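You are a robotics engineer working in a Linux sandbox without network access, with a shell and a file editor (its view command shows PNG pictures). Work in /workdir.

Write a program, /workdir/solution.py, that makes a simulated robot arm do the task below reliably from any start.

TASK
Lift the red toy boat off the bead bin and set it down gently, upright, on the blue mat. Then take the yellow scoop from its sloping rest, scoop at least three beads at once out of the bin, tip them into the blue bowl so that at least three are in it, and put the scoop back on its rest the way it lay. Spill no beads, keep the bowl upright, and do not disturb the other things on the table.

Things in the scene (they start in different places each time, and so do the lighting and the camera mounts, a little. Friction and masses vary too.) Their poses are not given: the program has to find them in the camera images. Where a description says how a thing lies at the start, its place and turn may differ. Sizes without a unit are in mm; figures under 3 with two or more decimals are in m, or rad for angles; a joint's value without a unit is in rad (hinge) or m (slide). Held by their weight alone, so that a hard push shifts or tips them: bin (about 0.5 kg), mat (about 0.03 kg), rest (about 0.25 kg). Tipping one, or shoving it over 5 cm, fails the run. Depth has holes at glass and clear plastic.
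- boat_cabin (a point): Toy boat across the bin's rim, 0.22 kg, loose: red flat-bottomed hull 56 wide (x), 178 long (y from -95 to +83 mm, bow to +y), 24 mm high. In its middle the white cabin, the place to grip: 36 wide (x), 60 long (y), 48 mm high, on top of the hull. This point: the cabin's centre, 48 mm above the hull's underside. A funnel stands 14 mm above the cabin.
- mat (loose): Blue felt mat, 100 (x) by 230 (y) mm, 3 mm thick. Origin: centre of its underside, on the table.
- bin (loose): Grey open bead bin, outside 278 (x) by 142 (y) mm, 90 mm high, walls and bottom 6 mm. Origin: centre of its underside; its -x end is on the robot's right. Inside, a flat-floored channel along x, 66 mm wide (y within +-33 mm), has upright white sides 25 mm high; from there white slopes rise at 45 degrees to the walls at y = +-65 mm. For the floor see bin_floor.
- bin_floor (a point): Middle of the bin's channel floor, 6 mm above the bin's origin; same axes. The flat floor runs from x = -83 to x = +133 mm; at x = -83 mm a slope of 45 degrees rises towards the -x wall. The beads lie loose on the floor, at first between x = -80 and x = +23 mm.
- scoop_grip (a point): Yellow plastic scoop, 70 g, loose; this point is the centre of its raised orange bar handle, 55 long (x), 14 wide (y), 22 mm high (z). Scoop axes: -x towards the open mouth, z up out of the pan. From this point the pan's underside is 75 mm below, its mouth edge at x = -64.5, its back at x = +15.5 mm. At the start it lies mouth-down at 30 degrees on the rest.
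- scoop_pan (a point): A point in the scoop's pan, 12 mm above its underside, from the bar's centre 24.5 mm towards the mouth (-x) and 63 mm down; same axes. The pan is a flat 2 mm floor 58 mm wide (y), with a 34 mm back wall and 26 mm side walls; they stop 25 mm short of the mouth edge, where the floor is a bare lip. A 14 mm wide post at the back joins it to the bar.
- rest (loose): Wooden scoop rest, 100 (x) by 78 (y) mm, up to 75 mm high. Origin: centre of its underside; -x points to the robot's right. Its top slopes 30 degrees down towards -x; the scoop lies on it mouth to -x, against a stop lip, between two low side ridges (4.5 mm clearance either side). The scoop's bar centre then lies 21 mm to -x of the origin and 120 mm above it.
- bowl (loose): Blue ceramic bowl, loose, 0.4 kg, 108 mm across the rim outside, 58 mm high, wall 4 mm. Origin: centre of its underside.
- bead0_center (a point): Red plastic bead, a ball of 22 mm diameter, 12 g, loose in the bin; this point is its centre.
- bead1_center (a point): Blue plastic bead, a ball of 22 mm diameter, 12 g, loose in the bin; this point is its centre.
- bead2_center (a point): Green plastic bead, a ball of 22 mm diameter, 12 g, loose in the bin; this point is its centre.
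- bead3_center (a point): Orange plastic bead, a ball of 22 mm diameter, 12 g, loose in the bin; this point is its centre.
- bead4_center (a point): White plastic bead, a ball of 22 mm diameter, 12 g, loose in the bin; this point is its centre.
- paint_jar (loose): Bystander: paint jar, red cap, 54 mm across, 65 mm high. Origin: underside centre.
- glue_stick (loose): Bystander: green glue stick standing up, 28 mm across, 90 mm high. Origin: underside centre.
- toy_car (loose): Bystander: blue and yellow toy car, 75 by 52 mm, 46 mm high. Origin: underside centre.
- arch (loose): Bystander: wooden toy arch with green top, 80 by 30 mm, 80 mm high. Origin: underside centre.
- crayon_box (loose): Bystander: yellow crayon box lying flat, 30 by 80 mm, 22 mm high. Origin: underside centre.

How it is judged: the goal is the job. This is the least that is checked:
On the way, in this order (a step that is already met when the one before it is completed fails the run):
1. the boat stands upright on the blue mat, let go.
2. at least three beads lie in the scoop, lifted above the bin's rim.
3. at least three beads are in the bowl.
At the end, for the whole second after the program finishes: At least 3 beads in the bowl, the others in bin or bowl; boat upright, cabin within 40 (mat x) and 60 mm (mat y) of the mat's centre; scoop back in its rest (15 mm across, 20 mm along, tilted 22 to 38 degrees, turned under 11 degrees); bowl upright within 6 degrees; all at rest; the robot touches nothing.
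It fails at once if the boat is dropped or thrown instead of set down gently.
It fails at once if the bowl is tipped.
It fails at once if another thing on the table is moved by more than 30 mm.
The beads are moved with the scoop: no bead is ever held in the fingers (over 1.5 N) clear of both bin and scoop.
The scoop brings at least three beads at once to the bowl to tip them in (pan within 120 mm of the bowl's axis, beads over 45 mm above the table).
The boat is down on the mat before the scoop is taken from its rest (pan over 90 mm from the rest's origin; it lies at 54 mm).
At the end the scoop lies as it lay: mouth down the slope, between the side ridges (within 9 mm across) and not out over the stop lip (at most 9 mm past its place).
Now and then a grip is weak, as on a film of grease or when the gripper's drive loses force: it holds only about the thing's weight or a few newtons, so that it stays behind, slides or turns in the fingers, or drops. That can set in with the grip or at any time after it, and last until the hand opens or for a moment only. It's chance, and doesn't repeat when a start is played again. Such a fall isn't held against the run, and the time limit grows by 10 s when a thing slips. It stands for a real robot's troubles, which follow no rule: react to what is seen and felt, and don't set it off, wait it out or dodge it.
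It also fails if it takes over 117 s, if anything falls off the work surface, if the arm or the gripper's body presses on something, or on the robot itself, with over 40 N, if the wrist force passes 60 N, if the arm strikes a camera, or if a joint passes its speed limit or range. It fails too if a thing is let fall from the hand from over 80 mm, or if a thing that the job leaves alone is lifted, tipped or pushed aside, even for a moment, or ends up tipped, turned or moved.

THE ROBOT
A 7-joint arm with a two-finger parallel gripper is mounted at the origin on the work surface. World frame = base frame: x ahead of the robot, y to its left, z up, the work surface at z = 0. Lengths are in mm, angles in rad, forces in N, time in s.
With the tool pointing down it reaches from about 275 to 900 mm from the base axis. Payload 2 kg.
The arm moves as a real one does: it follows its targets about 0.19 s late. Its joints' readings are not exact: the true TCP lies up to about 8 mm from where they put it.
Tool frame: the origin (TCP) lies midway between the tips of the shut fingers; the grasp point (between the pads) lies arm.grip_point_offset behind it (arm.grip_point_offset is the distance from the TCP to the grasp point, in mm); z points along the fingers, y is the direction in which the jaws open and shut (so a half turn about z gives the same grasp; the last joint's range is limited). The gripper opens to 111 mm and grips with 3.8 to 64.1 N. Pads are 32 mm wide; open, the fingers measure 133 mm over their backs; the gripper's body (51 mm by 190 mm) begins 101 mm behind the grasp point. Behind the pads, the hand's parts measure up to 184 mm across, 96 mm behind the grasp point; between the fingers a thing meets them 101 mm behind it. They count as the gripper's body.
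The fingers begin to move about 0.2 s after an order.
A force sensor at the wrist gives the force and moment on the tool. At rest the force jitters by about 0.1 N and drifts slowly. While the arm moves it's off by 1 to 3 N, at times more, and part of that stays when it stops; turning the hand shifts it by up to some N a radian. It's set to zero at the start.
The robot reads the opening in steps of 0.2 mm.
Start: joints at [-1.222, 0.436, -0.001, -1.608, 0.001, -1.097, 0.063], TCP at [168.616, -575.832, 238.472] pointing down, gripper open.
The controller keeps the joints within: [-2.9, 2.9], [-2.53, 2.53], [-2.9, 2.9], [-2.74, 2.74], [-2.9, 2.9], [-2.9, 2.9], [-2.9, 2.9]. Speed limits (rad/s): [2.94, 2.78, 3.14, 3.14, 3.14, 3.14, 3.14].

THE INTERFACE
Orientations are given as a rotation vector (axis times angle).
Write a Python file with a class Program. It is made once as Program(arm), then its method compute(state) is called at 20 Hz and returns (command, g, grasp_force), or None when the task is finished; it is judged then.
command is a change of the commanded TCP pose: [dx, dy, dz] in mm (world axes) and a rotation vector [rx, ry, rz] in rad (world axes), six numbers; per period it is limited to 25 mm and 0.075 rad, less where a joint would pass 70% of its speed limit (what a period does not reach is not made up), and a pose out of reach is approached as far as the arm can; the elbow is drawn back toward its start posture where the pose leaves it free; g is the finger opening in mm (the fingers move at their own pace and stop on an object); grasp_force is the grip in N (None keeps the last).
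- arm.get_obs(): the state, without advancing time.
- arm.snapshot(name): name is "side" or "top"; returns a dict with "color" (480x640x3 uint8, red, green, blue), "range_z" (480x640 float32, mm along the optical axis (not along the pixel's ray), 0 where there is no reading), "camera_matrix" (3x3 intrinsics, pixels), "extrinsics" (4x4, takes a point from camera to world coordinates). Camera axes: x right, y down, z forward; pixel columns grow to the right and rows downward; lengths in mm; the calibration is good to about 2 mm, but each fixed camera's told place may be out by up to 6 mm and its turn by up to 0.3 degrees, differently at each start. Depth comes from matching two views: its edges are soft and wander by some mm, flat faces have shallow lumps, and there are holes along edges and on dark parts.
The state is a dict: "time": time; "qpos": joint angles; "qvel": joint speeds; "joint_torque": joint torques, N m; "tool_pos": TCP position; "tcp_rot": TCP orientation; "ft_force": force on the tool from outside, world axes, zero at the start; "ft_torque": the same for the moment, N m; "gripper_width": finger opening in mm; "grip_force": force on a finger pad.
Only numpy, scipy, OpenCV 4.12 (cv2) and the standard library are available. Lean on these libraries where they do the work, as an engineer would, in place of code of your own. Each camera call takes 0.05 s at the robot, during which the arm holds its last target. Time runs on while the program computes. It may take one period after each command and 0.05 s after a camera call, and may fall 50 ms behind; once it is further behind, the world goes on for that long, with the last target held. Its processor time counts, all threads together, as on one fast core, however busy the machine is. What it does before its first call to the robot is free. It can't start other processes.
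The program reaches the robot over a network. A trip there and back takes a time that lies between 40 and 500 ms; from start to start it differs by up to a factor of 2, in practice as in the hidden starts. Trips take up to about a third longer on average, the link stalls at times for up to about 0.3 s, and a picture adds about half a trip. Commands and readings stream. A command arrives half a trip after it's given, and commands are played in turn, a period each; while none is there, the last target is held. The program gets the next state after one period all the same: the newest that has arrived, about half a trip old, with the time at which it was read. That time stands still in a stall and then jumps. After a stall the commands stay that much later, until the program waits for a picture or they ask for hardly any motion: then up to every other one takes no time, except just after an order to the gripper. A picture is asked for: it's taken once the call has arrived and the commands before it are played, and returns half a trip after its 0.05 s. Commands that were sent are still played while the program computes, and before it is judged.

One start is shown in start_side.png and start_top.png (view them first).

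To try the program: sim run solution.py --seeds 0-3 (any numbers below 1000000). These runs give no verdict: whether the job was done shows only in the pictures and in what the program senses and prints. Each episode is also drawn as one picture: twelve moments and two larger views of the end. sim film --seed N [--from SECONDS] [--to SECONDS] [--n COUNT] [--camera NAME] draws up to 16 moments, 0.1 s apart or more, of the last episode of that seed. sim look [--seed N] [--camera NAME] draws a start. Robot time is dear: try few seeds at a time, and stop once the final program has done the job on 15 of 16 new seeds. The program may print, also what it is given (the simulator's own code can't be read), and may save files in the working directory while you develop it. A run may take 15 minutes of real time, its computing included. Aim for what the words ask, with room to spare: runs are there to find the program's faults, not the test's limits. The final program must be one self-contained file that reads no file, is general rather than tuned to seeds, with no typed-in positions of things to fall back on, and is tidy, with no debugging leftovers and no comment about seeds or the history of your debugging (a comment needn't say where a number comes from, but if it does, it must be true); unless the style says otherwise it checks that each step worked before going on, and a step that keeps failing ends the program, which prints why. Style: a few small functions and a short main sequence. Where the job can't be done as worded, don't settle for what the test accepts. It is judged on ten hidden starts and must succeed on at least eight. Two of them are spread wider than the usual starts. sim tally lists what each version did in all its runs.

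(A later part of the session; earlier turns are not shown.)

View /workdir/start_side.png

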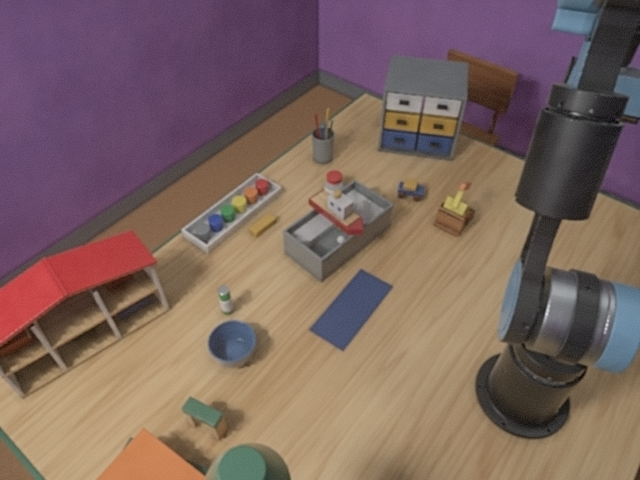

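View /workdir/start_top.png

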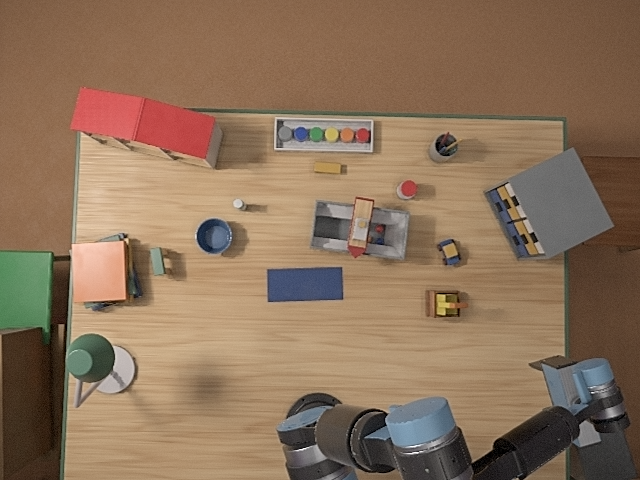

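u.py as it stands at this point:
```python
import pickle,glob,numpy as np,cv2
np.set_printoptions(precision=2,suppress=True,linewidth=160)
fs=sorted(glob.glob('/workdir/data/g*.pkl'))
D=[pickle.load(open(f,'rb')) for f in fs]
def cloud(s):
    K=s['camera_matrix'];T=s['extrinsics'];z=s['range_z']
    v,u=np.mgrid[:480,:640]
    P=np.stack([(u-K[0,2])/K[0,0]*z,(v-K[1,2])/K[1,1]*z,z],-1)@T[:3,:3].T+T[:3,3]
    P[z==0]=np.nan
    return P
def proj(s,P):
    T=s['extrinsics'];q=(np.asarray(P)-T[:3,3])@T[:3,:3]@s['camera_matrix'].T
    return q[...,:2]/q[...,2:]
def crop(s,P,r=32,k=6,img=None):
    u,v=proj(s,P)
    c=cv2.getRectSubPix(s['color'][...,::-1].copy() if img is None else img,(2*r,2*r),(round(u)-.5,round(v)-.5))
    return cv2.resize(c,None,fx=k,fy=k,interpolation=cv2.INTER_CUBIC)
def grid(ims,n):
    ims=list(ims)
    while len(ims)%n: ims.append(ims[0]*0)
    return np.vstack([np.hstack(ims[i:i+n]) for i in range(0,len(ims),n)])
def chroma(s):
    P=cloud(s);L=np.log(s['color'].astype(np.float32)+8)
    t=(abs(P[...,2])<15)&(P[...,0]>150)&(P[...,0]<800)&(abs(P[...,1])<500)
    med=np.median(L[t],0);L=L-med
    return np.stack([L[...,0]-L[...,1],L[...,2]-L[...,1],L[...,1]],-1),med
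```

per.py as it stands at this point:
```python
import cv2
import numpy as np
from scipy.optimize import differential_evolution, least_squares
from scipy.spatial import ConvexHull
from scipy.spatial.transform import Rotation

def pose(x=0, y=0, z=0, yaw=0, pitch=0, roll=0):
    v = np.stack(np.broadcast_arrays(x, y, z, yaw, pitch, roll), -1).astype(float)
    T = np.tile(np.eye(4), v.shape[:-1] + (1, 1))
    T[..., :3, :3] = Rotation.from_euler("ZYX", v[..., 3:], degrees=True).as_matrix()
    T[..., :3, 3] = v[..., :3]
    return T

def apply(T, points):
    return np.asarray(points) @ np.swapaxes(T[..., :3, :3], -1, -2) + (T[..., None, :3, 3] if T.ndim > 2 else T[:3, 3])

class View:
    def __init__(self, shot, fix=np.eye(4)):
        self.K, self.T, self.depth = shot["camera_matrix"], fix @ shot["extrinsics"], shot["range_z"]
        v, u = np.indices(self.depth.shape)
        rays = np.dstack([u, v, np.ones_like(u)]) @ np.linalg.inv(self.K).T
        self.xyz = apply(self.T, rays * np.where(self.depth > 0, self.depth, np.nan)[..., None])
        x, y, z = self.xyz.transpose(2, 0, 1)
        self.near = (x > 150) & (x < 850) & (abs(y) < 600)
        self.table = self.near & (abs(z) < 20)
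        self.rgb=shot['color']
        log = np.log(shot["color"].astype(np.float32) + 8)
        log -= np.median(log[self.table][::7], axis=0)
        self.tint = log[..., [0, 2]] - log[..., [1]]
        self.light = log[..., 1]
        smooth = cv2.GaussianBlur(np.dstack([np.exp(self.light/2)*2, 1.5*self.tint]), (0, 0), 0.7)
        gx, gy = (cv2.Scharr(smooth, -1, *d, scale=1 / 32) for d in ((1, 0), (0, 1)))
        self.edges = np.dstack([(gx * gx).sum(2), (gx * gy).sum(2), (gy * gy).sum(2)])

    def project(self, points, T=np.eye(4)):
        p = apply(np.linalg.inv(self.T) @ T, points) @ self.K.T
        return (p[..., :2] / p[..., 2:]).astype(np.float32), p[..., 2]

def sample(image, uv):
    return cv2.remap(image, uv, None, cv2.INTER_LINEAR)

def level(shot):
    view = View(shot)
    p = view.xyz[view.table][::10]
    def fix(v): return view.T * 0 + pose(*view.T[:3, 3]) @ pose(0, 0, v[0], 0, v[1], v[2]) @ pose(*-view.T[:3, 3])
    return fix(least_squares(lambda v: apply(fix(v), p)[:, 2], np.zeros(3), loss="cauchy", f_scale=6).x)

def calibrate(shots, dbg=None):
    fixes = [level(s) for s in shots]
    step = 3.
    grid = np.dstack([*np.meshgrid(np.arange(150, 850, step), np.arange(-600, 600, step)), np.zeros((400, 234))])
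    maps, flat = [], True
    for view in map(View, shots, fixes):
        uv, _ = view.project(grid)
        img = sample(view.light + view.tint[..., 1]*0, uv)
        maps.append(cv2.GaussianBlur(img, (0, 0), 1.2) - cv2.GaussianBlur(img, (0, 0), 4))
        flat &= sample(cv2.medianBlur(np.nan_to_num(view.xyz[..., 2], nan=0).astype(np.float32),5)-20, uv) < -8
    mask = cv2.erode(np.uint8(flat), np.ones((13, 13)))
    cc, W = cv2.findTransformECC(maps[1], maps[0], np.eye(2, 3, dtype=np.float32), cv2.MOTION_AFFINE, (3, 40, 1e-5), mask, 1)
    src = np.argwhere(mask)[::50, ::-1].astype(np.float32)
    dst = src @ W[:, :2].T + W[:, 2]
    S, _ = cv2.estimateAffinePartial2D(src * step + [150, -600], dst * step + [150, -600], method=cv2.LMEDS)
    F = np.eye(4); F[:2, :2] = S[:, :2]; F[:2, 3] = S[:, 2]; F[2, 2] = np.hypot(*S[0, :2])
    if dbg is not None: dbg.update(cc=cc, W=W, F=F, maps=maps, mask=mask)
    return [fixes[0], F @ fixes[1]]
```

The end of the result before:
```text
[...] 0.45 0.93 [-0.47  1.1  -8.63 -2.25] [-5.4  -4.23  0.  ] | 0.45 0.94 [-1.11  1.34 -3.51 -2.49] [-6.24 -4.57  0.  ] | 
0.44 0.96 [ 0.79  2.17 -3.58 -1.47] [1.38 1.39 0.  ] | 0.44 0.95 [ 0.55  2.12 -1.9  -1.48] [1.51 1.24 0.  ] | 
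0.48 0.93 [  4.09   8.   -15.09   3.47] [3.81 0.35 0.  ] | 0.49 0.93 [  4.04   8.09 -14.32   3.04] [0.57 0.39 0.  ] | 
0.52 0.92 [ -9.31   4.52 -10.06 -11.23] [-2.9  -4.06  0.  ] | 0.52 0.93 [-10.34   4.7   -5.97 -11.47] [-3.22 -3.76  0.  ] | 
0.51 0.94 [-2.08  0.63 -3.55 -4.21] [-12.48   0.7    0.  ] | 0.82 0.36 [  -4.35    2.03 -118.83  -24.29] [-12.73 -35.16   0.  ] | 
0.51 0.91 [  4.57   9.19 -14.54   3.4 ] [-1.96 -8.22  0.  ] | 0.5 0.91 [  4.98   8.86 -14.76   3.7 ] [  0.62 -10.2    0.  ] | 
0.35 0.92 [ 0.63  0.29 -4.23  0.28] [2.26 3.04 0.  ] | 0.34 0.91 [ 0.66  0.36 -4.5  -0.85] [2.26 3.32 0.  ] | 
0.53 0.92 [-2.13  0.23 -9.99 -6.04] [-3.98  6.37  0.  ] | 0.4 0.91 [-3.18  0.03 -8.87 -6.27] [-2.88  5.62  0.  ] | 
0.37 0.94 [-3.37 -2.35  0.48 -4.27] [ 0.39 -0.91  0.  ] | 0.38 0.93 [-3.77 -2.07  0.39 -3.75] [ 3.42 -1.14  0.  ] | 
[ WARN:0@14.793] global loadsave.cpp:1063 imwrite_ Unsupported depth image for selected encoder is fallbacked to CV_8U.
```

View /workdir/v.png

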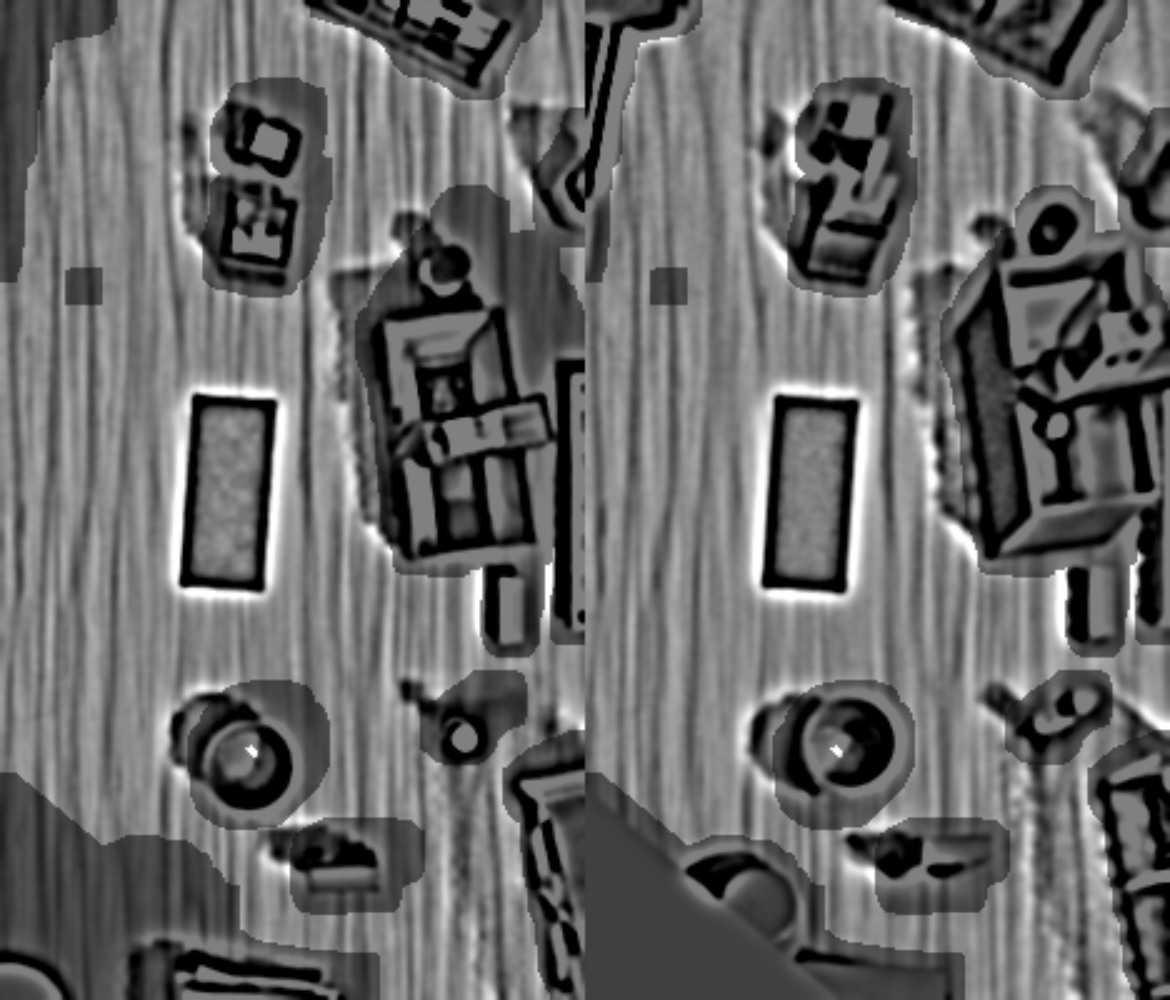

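```bash
cd /workdir; python3 - <<'E'
from u import *
from per import *
import warnings; warnings.simplefilter('ignore')
ims=[]
for n in('top','side'):
    Z=[]
    for d in D:
        for k in '01':
            v=View(d[n+k],level(d[n+k]));z=v.xyz[...,2].copy();z[abs(z)>18]=np.nan;Z.append(z)
    Z=np.array(Z)
    for z in (np.nanmedian(Z,0),Z[0],Z[1]):
        m=np.isfinite(z);z=cv2.GaussianBlur(np.nan_to_num(z),(0,0),3)/(cv2.GaussianBlur(m*1.,(0,0),3)+1e-9)
        c=cv2.applyColorMap(np.clip(128+z*20,0,255).astype(np.uint8),cv2.COLORMAP_TURBO);c[~m]=0;ims.append(c)
cv2.imwrite('v.png',grid(ims,3))
for d in D[:8]:
  for n in('top','side'):
    a,b=[cv2.cvtColor(d[n+k]['color'],cv2.COLOR_RGB2GRAY).astype(np.float32) for k in '01']
    print(np.array(cv2.phaseCorrelate(a,b)[0]),abs(d[n+'0']['extrinsics']-d[n+'1']['extrinsics']).max(),[Rotation.from_matrix(level(d[n+k])[:3,:3]).as_rotvec(degrees=True)[:2] for k in '01'])
E
```

View /workdir/v.png

```text
[ 0.01 -0.01] 0.0 [array([-0.01,  0.09]), array([-0.03,  0.08])]
[ 0.   -0.02] 0.0 [array([-0.11, -0.11]), array([-0.15, -0.12])]
[0. 0.] 0.0 [array([-0.3 ,  0.04]), array([-0.29, -0.04])]
[-0.01  0.  ] 0.0 [array([0.06, 0.07]), array([-0.  ,  0.03])]
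[0.   0.01] 0.0 [array([-0.03,  0.34]), array([-0.02,  0.29])]
[-0.01 -0.01] 0.0 [array([-0.15,  0.39]), array([-0.15,  0.39])]
[-0. -0.] 0.0 [array([0.13, 0.1 ]), array([0.14, 0.11])]
[-0.   -0.01] 0.0 [array([0.33, 0.14]), array([0.34, 0.15])]
[ 0.01 -0.  ] 0.0 [array([-0.05, -0.03]), array([-0.05, -0.06])]
[-0.02  0.  ] 0.0 [array([-0.14,  0.07]), array([-0.09,  0.05])]
[0.01 0.  ] 0.0 [array([-0.04,  0.01]), array([-0.02,  0.03])]
[0. 0.] 0.0 [array([-0.19,  0.26]), array([-0.16,  0.24])]
[0.01 0.02] 0.0 [array([0.26, 0.11]), array([0.26, 0.27])]
[ 0. -0.] 0.0 [array([0.06, 0.31]), array([0.08, 0.36])]
[-0.    0.01] 0.0 [array([0.04, 0.27]), array([0.02, 0.26])]
[-0.01 -0.  ] 0.0 [array([-0.02,  0.18]), array([-0.03,  0.15])]
```

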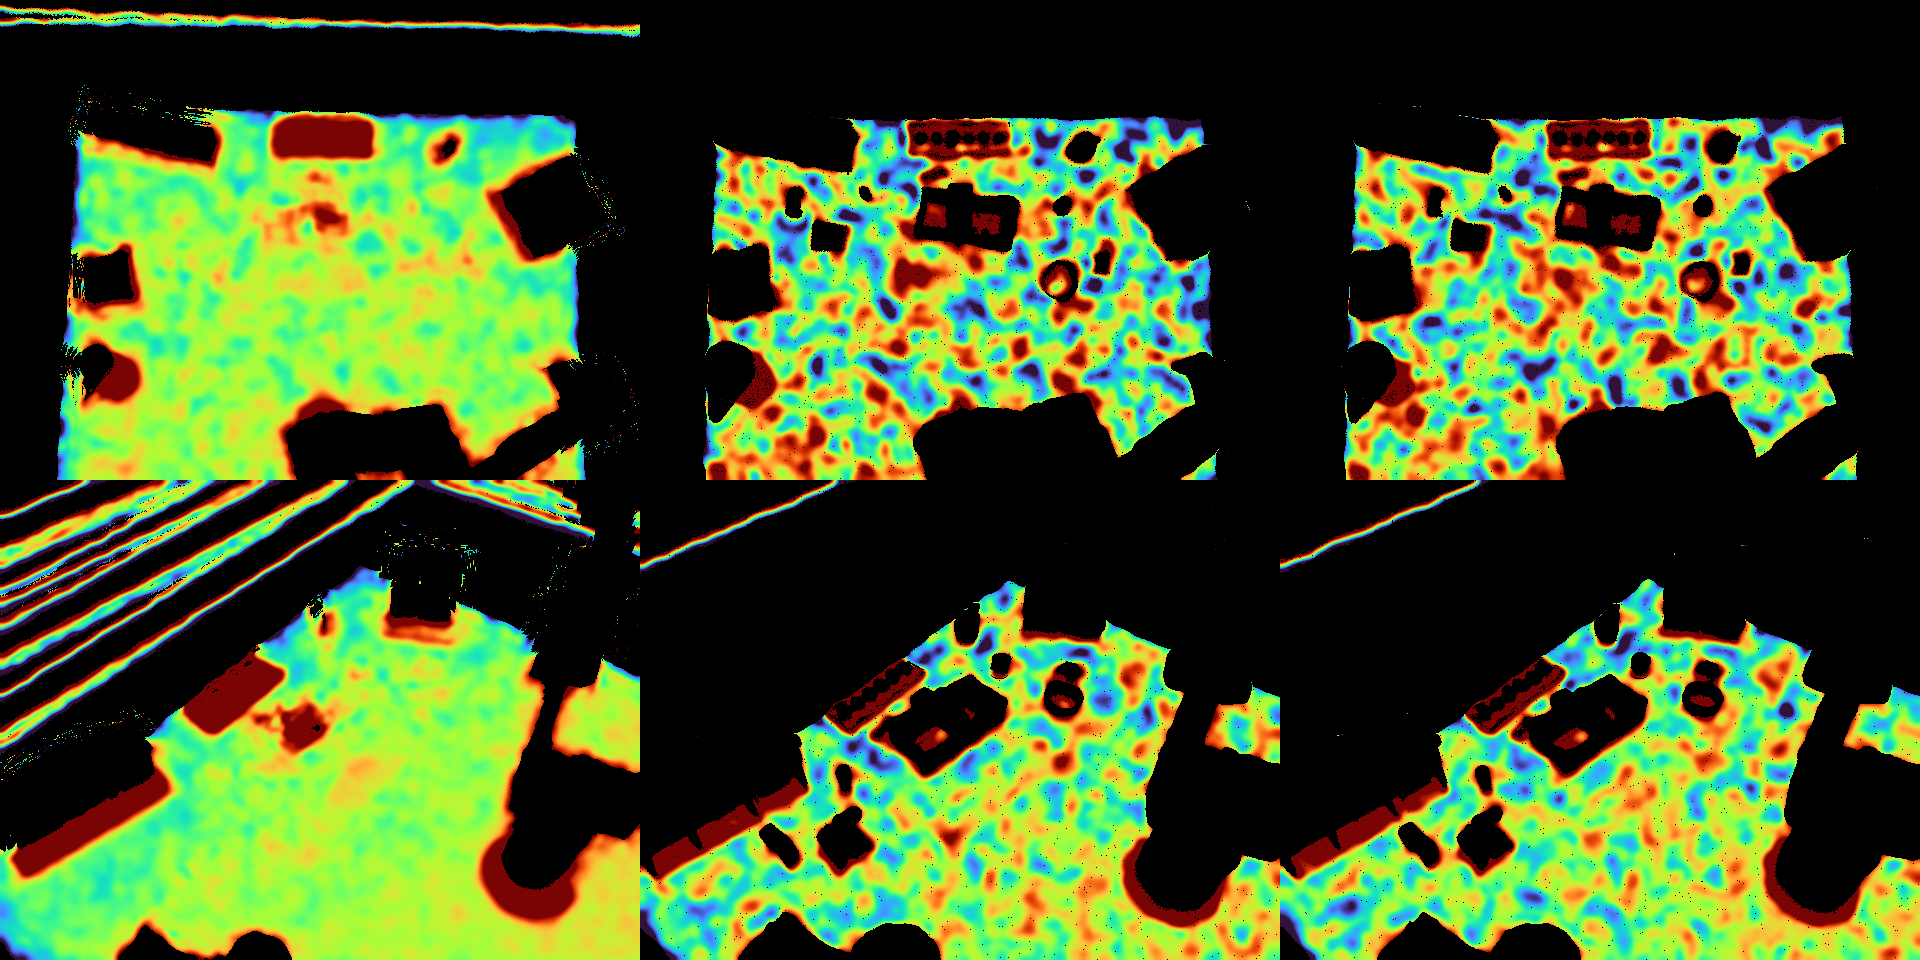

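```bash
cd /workdir; python3 - <<'E'
import re
s=open('per.py').read()
s=s[:s.index('def calibrate')]+'''
def calibrate(shots, dbg=None):
    fixes = [level(s) for s in shots]
    views = list(map(View, shots, fixes))
    step, corner = 3., np.array([200, -540, 0])
    grid = np.dstack([*np.indices((360, 200))[::-1], np.zeros((360, 200))]) * step + corner
    uvs = [view.project(grid)[0] for view in views]
    maps = [sample(view.light, uv) for view, uv in zip(views, uvs)]
    flat = [sample(cv2.medianBlur(np.float32(view.xyz[..., 2] > 12), 5) - 1, uv) < -0.9 for view, uv in zip(views, uvs)]
    mask = cv2.erode(np.uint8(flat[0] & flat[1]), np.ones((11, 11)))
    W = np.eye(3, dtype=np.float32)
    for blur, kind in ((4, cv2.MOTION_HOMOGRAPHY), (1.2, cv2.MOTION_HOMOGRAPHY)):
        top, side = (cv2.GaussianBlur(m, (0, 0), blur) - cv2.GaussianBlur(m, (0, 0), 2.5 * blur) for m in maps)
        if blur==4:
            cc, W[:2] = cv2.findTransformECC(top, side, W[:2].copy(), cv2.MOTION_TRANSLATION, (3, 15, 1e-4), mask, 1)
        else:
            cc, W = cv2.findTransformECC(top, side, W, kind, (3, 25, 1e-4), mask, 1)
    cells = np.argwhere(mask)[::100, ::-1].astype(np.float32)
    here, there = (np.pad(c, ((0, 0), (0, 1))) * step + corner for c in (cells, cv2.perspectiveTransform(cells[None], W)[0]))
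    px=views[1].project(there)[0]
    _, r, t = cv2.solvePnP(here, px, views[1].K, None)
    T = np.eye(4); T[:3, :3] = cv2.Rodrigues(r)[0]; T[:3, 3] = t[:, 0]
    fix = np.linalg.inv(shots[1]["extrinsics"] @ T)
    if dbg is not None: dbg.update(cc=cc, W=W, res=(cv2.projectPoints(here,r,t,views[1].K,None)[0][:,0]-px).std(0),old=fixes[1])
    return [fixes[0], fix]
'''
open('per.py','w').write(s)
E
python3 - <<'E'
from u import *
from per import *
import time
for d in D:
  for k in '01':
    g={};t=time.process_time();fx=calibrate([d['top'+k],d['side'+k]],g)
    T0=d['side0']['extrinsics'];T=fx[1]@T0
    print(round(time.process_time()-t,2),round(g['cc'],2),g['res'],(T-T0)[:3,3],Rotation.from_matrix((fx[1]@np.linalg.inv(g['old']))[:3,:3]).as_rotvec(degrees=True),end=' | ')
  print()
E
```

```text
0.63 0.93 [0.13 0.09] [2.2  7.58 4.41] [-0.09 -0.09 -0.17] | 0.41 0.93 [0.19 0.11] [4.05 4.55 7.55] [ 0.09  0.05 -0.12] | 
0.36 0.93 [0.01 0.01] [-10.54   4.05  -0.13] [-0.07 -0.35  0.1 ] | 0.42 0.93 [0.04 0.02] [-8.96  4.04 -0.91] [-0.02 -0.35  0.11] | 
0.41 0.94 [0.09 0.06] [-8.29  6.4   7.53] [-0.13 -0.15 -0.21] | 0.43 0.93 [0.07 0.09] [-7.52  8.    3.99] [-0.22 -0.26 -0.26] | 
0.4 0.93 [0.13 0.12] [-9.46 -3.13 -1.23] [-0.14 -0.41  0.04] | 0.38 0.93 [0.13 0.09] [-10.21  -0.55  -5.11] [-0.29 -0.53 -0.03] | 
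0.39 0.91 [0.06 0.07] [-2.62  2.99 -2.12] [-0.07 -0.34 -0.43] | 0.37 0.91 [0.16 0.23] [-6.38  4.69 -8.45] [-0.25 -0.66 -0.5 ] | 
0.4 0.89 [0.07 0.07] [3.2  6.68 9.28] [ 0.13 -0.01 -0.28] | 0.42 0.9 [0.06 0.05] [1.4  7.13 8.48] [ 0.12 -0.06 -0.28] | 
0.39 0.93 [0.08 0.08] [-5.38 -4.11 -0.14] [ 0.06 -0.06  0.31] | 0.43 0.93 [0.12 0.12] [-9.21 -7.13  3.72] [0.2  0.01 0.39] | 
0.43 0.93 [0.09 0.12] [-10.83  -3.13  -7.31] [-0.12 -0.41 -0.1 ] | 0.42 0.93 [0.06 0.09] [-8.71 -4.01 -4.25] [-0.06 -0.23 -0.08] | 
0.44 0.94 [0.11 0.06] [ 1.57  1.35 -1.58] [ 0.03 -0.06 -0.11] | 0.47 0.94 [0.11 0.08] [ 3.08 -0.11  0.94] [ 0.11  0.05 -0.07] | 
0.49 0.89 [0.11 0.1 ] [-2.58 10.68 -0.9 ] [-0.3  -0.7  -0.57] | 0.53 0.89 [0.08 0.05] [-3.6  7.9  3.5] [-0.14 -0.52 -0.5 ] | 
0.48 0.93 [0.04 0.04] [-0.76 -7.33 -9.92] [-0.11 -0.33 -0.28] | 0.43 0.93 [0.07 0.05] [-0.7  -8.62 -8.92] [-0.03 -0.29 -0.26] | 
0.42 0.93 [0.05 0.08] [-16.96  -0.65  -8.8 ] [-0.07 -0.38 -0.06] | 0.37 0.93 [0.06 0.1 ] [-15.03  -1.44  -5.86] [ 0.04 -0.25 -0.02] | 
0.48 0.89 [0.08 0.11] [-5.15 -0.29 -9.44] [-0.11 -0.49 -0.56] | 0.39 0.88 [0.03 0.03] [-0.56 -3.25 -4.94] [-0.04 -0.31 -0.51] | 
0.32 0.91 [0.12 0.1 ] [-5.46  0.65 -2.62] [ 0.11 -0.43 -0.  ] | 0.35 0.9 [0.17 0.11] [-4.62 -3.34  0.15] [ 0.32 -0.33  0.07] | 
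0.41 0.9 [0.11 0.13] [-12.06   2.86  -5.59] [-0.07 -0.62 -0.02] | 0.48 0.91 [0.11 0.12] [-8.43  2.26 -4.76] [-0.05 -0.47 -0.02] | 
0.32 0.92 [0.15 0.12] [ 1.82 -4.28  2.53] [0.01 0.07 0.12] | 0.32 0.91 [0.06 0.05] [-0.69 -4.8  -1.19] [-0.01 -0.26  0.1 ] |
```

```bash
cd /workdir; cat >> per.py <<'E'

GREY, BLUE, YELLOW, ORANGE, RED, WOOD, BROWN = (-.16, .24), (-.38, .52), (-.1, -.42), (.32, -.15), (.55, .1), (0, 0), (.14, -.06)

def box(x, y, z):
    return np.array(np.meshgrid(x, y, z), float).reshape(3, -1).T

def prism(profile, axis, ends):
    return np.vstack([np.insert(np.array(profile, float), axis, e, axis=1) for e in ends])

class Model:
    def __init__(self, step, *parts):
        self.hulls = [ConvexHull(corners) for _, corners in parts]
        edges, faces = [], []
        rng = np.random.default_rng(0)
        for (tint, corners), hull in zip(parts, self.hulls):
            for i, j, k in ((i, j, k) for i, row in enumerate(hull.neighbors) for k, j in enumerate(row) if i < j):
                if hull.equations[i, :3] @ hull.equations[j, :3] < 0.8:
                    a, b = corners[np.delete(hull.simplices[i], k)]
                    length = np.linalg.norm(b - a)
                    n = round(length / step)
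                    edges += [[*a + (b - a) * (m + .5) / n, *(b - a) / length] for m in range(n)]
            for a, b, c in corners[hull.simplices] if tint else ():
                n = rng.poisson(np.linalg.norm(np.cross(b - a, c - a)) / 2 / (1.5 * step) ** 2)
                faces += [[*w @ [a, b, c], *tint] for w in rng.dirichlet([1, 1, 1], n)]
        self.edges, self.faces = np.array(edges), np.array(faces).reshape(-1, 5)

    def visible(self, samples, view, T):
        p = samples[:, :3]
        ray = apply(np.linalg.inv(T), view.T[:3, 3]) - p
        uv, z = view.project(p[None], T)
        depth = cv2.remap(view.depth, uv, None, cv2.INTER_NEAREST)
        seen = ((depth == 0) | (depth > z - 90))[0]
        for hull in self.hulls:
            rate = ray @ hull.equations[:, :3].T
            t = -(p @ hull.equations[:, :3].T + hull.equations[:, 3] + 0.2) / rate
            seen &= np.where(rate > 0, t, 1).min(1) < np.where(rate < 0, t, 0).max(1)
        return samples[seen]

def squash(t):
    return t / (np.linalg.norm(t, axis=-1, keepdims=True) + .2)

def scores(views, seen, T):
    e, f = [], []
    for view, (edges, faces) in zip(views, seen):
        uv = view.project(edges[:, :3], T)[0]
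        d = view.project(edges[:, :3] + edges[:, 3:], T)[0] - uv
        dx, dy = d[..., 0], d[..., 1]
        J = sample(view.edges, uv)
        g = np.sqrt(np.abs(J[..., 0] * dy * dy - 2 * J[..., 1] * dx * dy + J[..., 2] * dx * dx) / (dx * dx + dy * dy))
        e.append(g / (g + .08))
        if len(faces):
            uv, z = view.project(faces[:, :3], T)
            f.append(np.exp(-((squash(sample(view.tint, uv)) - squash(faces[:, 3:])) ** 2).sum(-1) / .35 ** 2))
    return np.hstack(e).mean(1), np.hstack(f).mean(1) if f else 0

def fit(views, model, guess, wf=.3, **span):
    for shrink in (1, .25):
        seen = [(model.visible(model.edges, v, guess), model.visible(model.faces, v, guess)) for v in views]
        def place(v):
            return guess @ pose(**dict(zip(span, v)))
        def cost(v):
            e, f = scores(views, seen, place(v))
            return -e - wf * f
        best = differential_evolution(cost, [(-s * shrink, s * shrink) for s in span.values()], popsize=15, maxiter=25, tol=1e-3, polish=False, vectorized=True, updating="deferred", rng=0)
        guess = place(best.x)
    return guess, np.ravel([np.ravel(s)[0] for s in scores(views, seen, guess[None])])

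BIN = Model(10, (GREY, box((-139, 139), (-71, -65), (0, 90))), (GREY, box((-139, 139), (65, 71), (0, 90))),
            (GREY, box((-139, -133), (-71, 71), (0, 90))), (GREY, box((133, 139), (-71, 71), (0, 90))),
            *[(GREY, prism([(33 * s, 6), (33 * s, 31), (65 * s, 63), (65 * s, 6)], 0, (-133, 133))) for s in (-1, 1)],
            (GREY, prism([(-83, 6), (-133, 56), (-133, 6)], 1, (-65, 65))), (GREY, box((-133, 133), (-65, 65), (0, 6))))
SCOOP = Model(4, (ORANGE, box((-27.5, 27.5), (-7, 7), (-11, 11))), (YELLOW, box((15.5, 27.5), (-7, 7), (-70, -11))),
              (YELLOW, box((-64.5, 15.5), (-29, 29), (-75, -73))), (YELLOW, box((13.5, 15.5), (-29, 29), (-75, -41))),
              *[(YELLOW, box((-39.5, 15.5), (27 * s, 29 * s), (-75, -49))) for s in (-1, 1)])
BOAT = Model(6, (None, prism([(-28, -95), (28, -95), (28, 55), (0, 83), (-28, 55)], 2, (-48, -24))),
             (GREY, box((-18, 18), (-30, 30), (-24, 24))))
def hand(w):
    return Model(6, (None, box((-25.5, 25.5), (-95, 95), (101, 190))), *[(None, box((-16, 16), (s * w / 2, s * (w / 2 + 11)), (-11.5, 96))) for s in (-1, 1)])

def blob(view, mask, opening=3):
    mask = cv2.morphologyEx(np.uint8(mask & view.near), cv2.MORPH_OPEN, np.ones((opening, opening)))
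    n, labels, stats, _ = cv2.connectedComponentsWithStats(mask)
    return view.xyz[labels == 1 + np.argmax(stats[1:, 4])]

def like(view, tint, tol=.3):
    return np.linalg.norm(squash(view.tint) - squash(np.array(tint)), axis=-1) < tol

def outline(points, z, heading):
    (x, y), (w, h), angle = cv2.minAreaRect(np.float32(points[:, :2]))
    yaw = angle + 90 * (w < h)
    return pose(x, y, z, heading + (yaw - heading + 90) % 180 - 90)
E
cat >> u.py <<'E'
def show(v,model,T,r=40,k=6,c=None,also=()):
    import per
    c0=v.project(np.zeros(3) if c is None else c,T)[0];u,w=np.round(c0)
    im=cv2.resize(cv2.getRectSubPix(v.rgb[...,::-1].copy(),(2*r,2*r),(float(u)-.5,float(w)-.5)),None,fx=k,fy=k,interpolation=cv2.INTER_CUBIC)
    for m,t in ((model,T),*also):
      for p in v.project(m.visible(m.edges,v,t)[:,:3],t)[0]:
        q=(p-[u-r,w-r]+.5)*k-.5;cv2.circle(im,(int(round(q[0])),int(round(q[1]))),1,(255,0,255),-1)
    return im
def vec(T):
    from scipy.spatial.transform import Rotation
    return np.r_[T[:3,3],Rotation.from_matrix(T[:3,:3]).as_euler('ZYX',degrees=True)]
E
cat > t1.py <<'E'
from u import *
from per import *
import time
ims=[];ims2=[]
for d in D:
    shots=[d['top0'],d['side0']];V=list(map(View,shots,calibrate(shots)));top=V[0];z=top.xyz[...,2]
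    p=blob(top,like(top,YELLOW)&(z>35)&(z<130));c=np.median(p,0)
    g=pose(c[0],c[1]-15,120,90,-30)
    t=time.process_time();T,s=fit(V,SCOOP,g,x=25,y=15,z=15,yaw=15,pitch=5,roll=8);t=time.process_time()-t
    print('scoop',round(t,2),vec(T),s,end=' ')
    ims+=[show(v,SCOOP,T,32,6,[-10,0,-35]) for v in V]
    p=blob(top,(z>103)&(z<180),7)
    g=outline(p,138,0)@pose(yaw=90)@pose(y=6)
    B,s=fit(V,BOAT,g,x=15,y=15,z=8,yaw=8);print('boat',vec(B),s,end=' ')
    m=like(top,GREY)&(z<100);m=cv2.morphologyEx(np.uint8(m),cv2.MORPH_CLOSE,np.ones((3,25)))>0
    g=outline(blob(top,m&np.isfinite(z),3),0,90)
    N,s=fit(V,BIN,g,x=25,y=20,z=8,yaw=8);print('bin',vec(N)[:4],s,[vec(np.linalg.inv(N)@fit([v],BIN,N,x=8,y=8,yaw=3)[0])[[0,1,3]] for v in V])
    ims2+=[show(v,BIN,N,64,5,[0,0,60],[(BOAT,B)]) for v in V]
cv2.imwrite('v.png',grid(ims[:20],5));cv2.imwrite('v2.png',grid(ims2[:6],3))
E
python3 t1.py
```

View /workdir/v.png

View /workdir/v2.png

```text
scoop 0.8 [583.51 368.78 117.72  84.13 -31.27  -1.28] [0.68 0.69] boat [630.39   1.79 137.83  85.91   0.     0.  ] [0.64 0.79] bin [633.97 -19.2   -3.73  81.46] [0.51 0.79] [array([1.28, 0.  , 0.06]), array([-1.4 ,  0.37, -0.25])]
scoop 1.04 [ 459.81 -280.26  117.39   89.69  -31.92   -0.54] [0.69 0.74] boat [615.7   50.76 137.55  94.32   0.     0.  ] [0.63 0.79] bin [612.99  61.04  -4.04  97.71] [0.58 0.72] [array([ 1.15, -0.5 ,  0.22]), array([-1.42, -0.01,  0.1 ])]
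scoop 0.82 [490.   321.25 114.97  95.52 -30.54  -4.13] [0.66 0.63] boat [624.58  16.98 134.38  71.84   0.     0.  ] [0.65 0.8 ] bin [626.63   7.43  -5.28  82.9 ] [0.54 0.75] [array([4.74, 0.07, 0.33]), array([-1.14,  0.17, -0.43])]
scoop 0.68 [ 390.66 -349.9   116.52  101.52  -32.39   -0.27] [0.65 0.6 ] boat [ 656.78 -156.63  138.73   84.24    0.      0.  ] [0.61 0.82] bin [ 659.69 -141.17   -9.92   91.45] [0.47 0.73] [array([ 9.09,  1.56, -0.03]), array([ 0.88, -0.17, -0.15])]
scoop 0.92 [ 457.71 -264.88  118.97   88.68  -31.51   -0.73] [0.65 0.71] boat [648.55 -98.72 136.19  75.12   0.     0.  ] [0.62 0.79] bin [ 646.32 -104.39   -2.34   82.81] [0.52 0.7 ] [array([ 0.7 , -0.95, -0.58]), array([-1.29,  0.1 , -0.13])]
scoop 1.04 [533.95 369.96 116.85  99.46 -31.19  -3.25] [0.64 0.59] boat [617.6   51.39 137.28  75.45   0.     0.  ] [0.61 0.76] bin [617.19  86.11  -0.43  86.64] [0.49 0.76] [array([-8.29, -0.11, -0.28]), array([-6.14,  0.82, -0.33])]
scoop 0.88 [479.85 209.57 117.72  97.85 -31.71   0.08] [0.63 0.7 ] boat [638.88 108.18 138.15  83.06   0.     0.  ] [0.61 0.72] bin [640.78  77.83  -0.47  88.26] [0.5  0.81] [array([-0.12,  0.4 , -0.05]), array([-0.36, -0.45, -0.27])]
scoop 0.83 [ 570.01 -273.43  119.35   93.32  -31.31   -0.75] [0.63 0.72] boat [558.13  64.33 136.96  92.1    0.     0.  ] [0.63 0.76] bin [564.39  74.11  -3.06  85.53] [0.52 0.8 ] [array([ 0.35,  0.06, -0.13]), array([-1.04, -0.05,  0.02])]
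scoop 0.98 [ 513.73 -318.39  119.76   90.47  -30.99   -0.48] [0.65 0.76] boat [575.11 156.4  139.92  91.99   0.     0.  ] [0.64 0.63] bin [577.54 131.59  -2.55  94.85] [0.51 0.69] [array([ 0.6 , -0.77, -0.01]), array([-0.65,  0.47, -0.1 ])]
scoop 0.82 [432.16 298.03 114.23  97.15 -31.89   0.23] [0.64 0.62] boat [ 616.47 -111.21  135.61  104.19    0.      0.  ] [0.61 0.81] bin [ 455.28 -185.65   -6.33   83.35] [0.33 0.55] [array([ 2.35, -0.1 , -0.07]), array([-7.49,  0.55, -0.11])]
scoop 0.73 [ 525.1  -309.32  116.18  101.39  -32.48   -0.43] [0.64 0.73] boat [613.76 -25.94 137.04  90.84   0.     0.  ] [0.58 0.81] bin [609.83 -28.    -2.99  83.84] [0.48 0.75] [array([ 2.62, -0.04, -0.01]), array([-0.5 ,  0.25, -0.12])]
scoop 0.56 [ 595.13 -395.04  118.79   99.81  -31.86   -1.42] [0.67 0.71] boat [631.87  72.53 135.76  72.69   0.     0.  ] [0.59 0.76] bin [640.78  91.7   -3.78  82.23] [0.51 0.71] [array([ 1.06, -0.6 ,  0.21]), array([-1.76,  0.25, -0.27])]
scoop 0.79 [550.91 352.05 118.17  88.81 -31.43  -0.42] [0.68 0.72] boat [691.92 122.66 137.96  75.49   0.     0.  ] [0.63 0.71] bin [688.81 132.59  -1.36  84.33] [0.55 0.72] [array([ 0.71, -0.45, -0.01]), array([-2.12,  0.56,  0.14])]
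scoop 0.57 [601.59 210.32 117.75  89.66 -32.17  -0.21] [0.63 0.67] boat [646.81 -68.63 136.38  74.73   0.     0.  ] [0.6  0.78] bin [653.5  -42.36  -1.86  86.12] [0.52 0.69] [array([ 0.5 , -0.07, -0.09]), array([-2.65, -0.31, -0.33])]
scoop 0.62 [ 417.14 -356.59  119.07   90.4   -30.69    0.25] [0.67 0.66] boat [629.07  19.11 135.33 101.46   0.     0.  ] [0.63 0.77] bin [ 431.29 -124.77    2.21   84.8 ] [0.34 0.43] [array([ 0.25, -0.  , -0.45]), array([-2.95,  3.84,  2.33])]
scoop 0.77 [ 460.4  -335.7   118.33  101.16  -31.93   -0.74] [0.63 0.75] boat [690.32 -75.01 135.94  79.17   0.     0.  ] [0.61 0.78] bin [685.08 -77.57  -2.71  82.7 ] [0.53 0.71] [array([ 0.31, -0.23, -0.12]), array([-0.8 ,  0.03, -0.03])]
```

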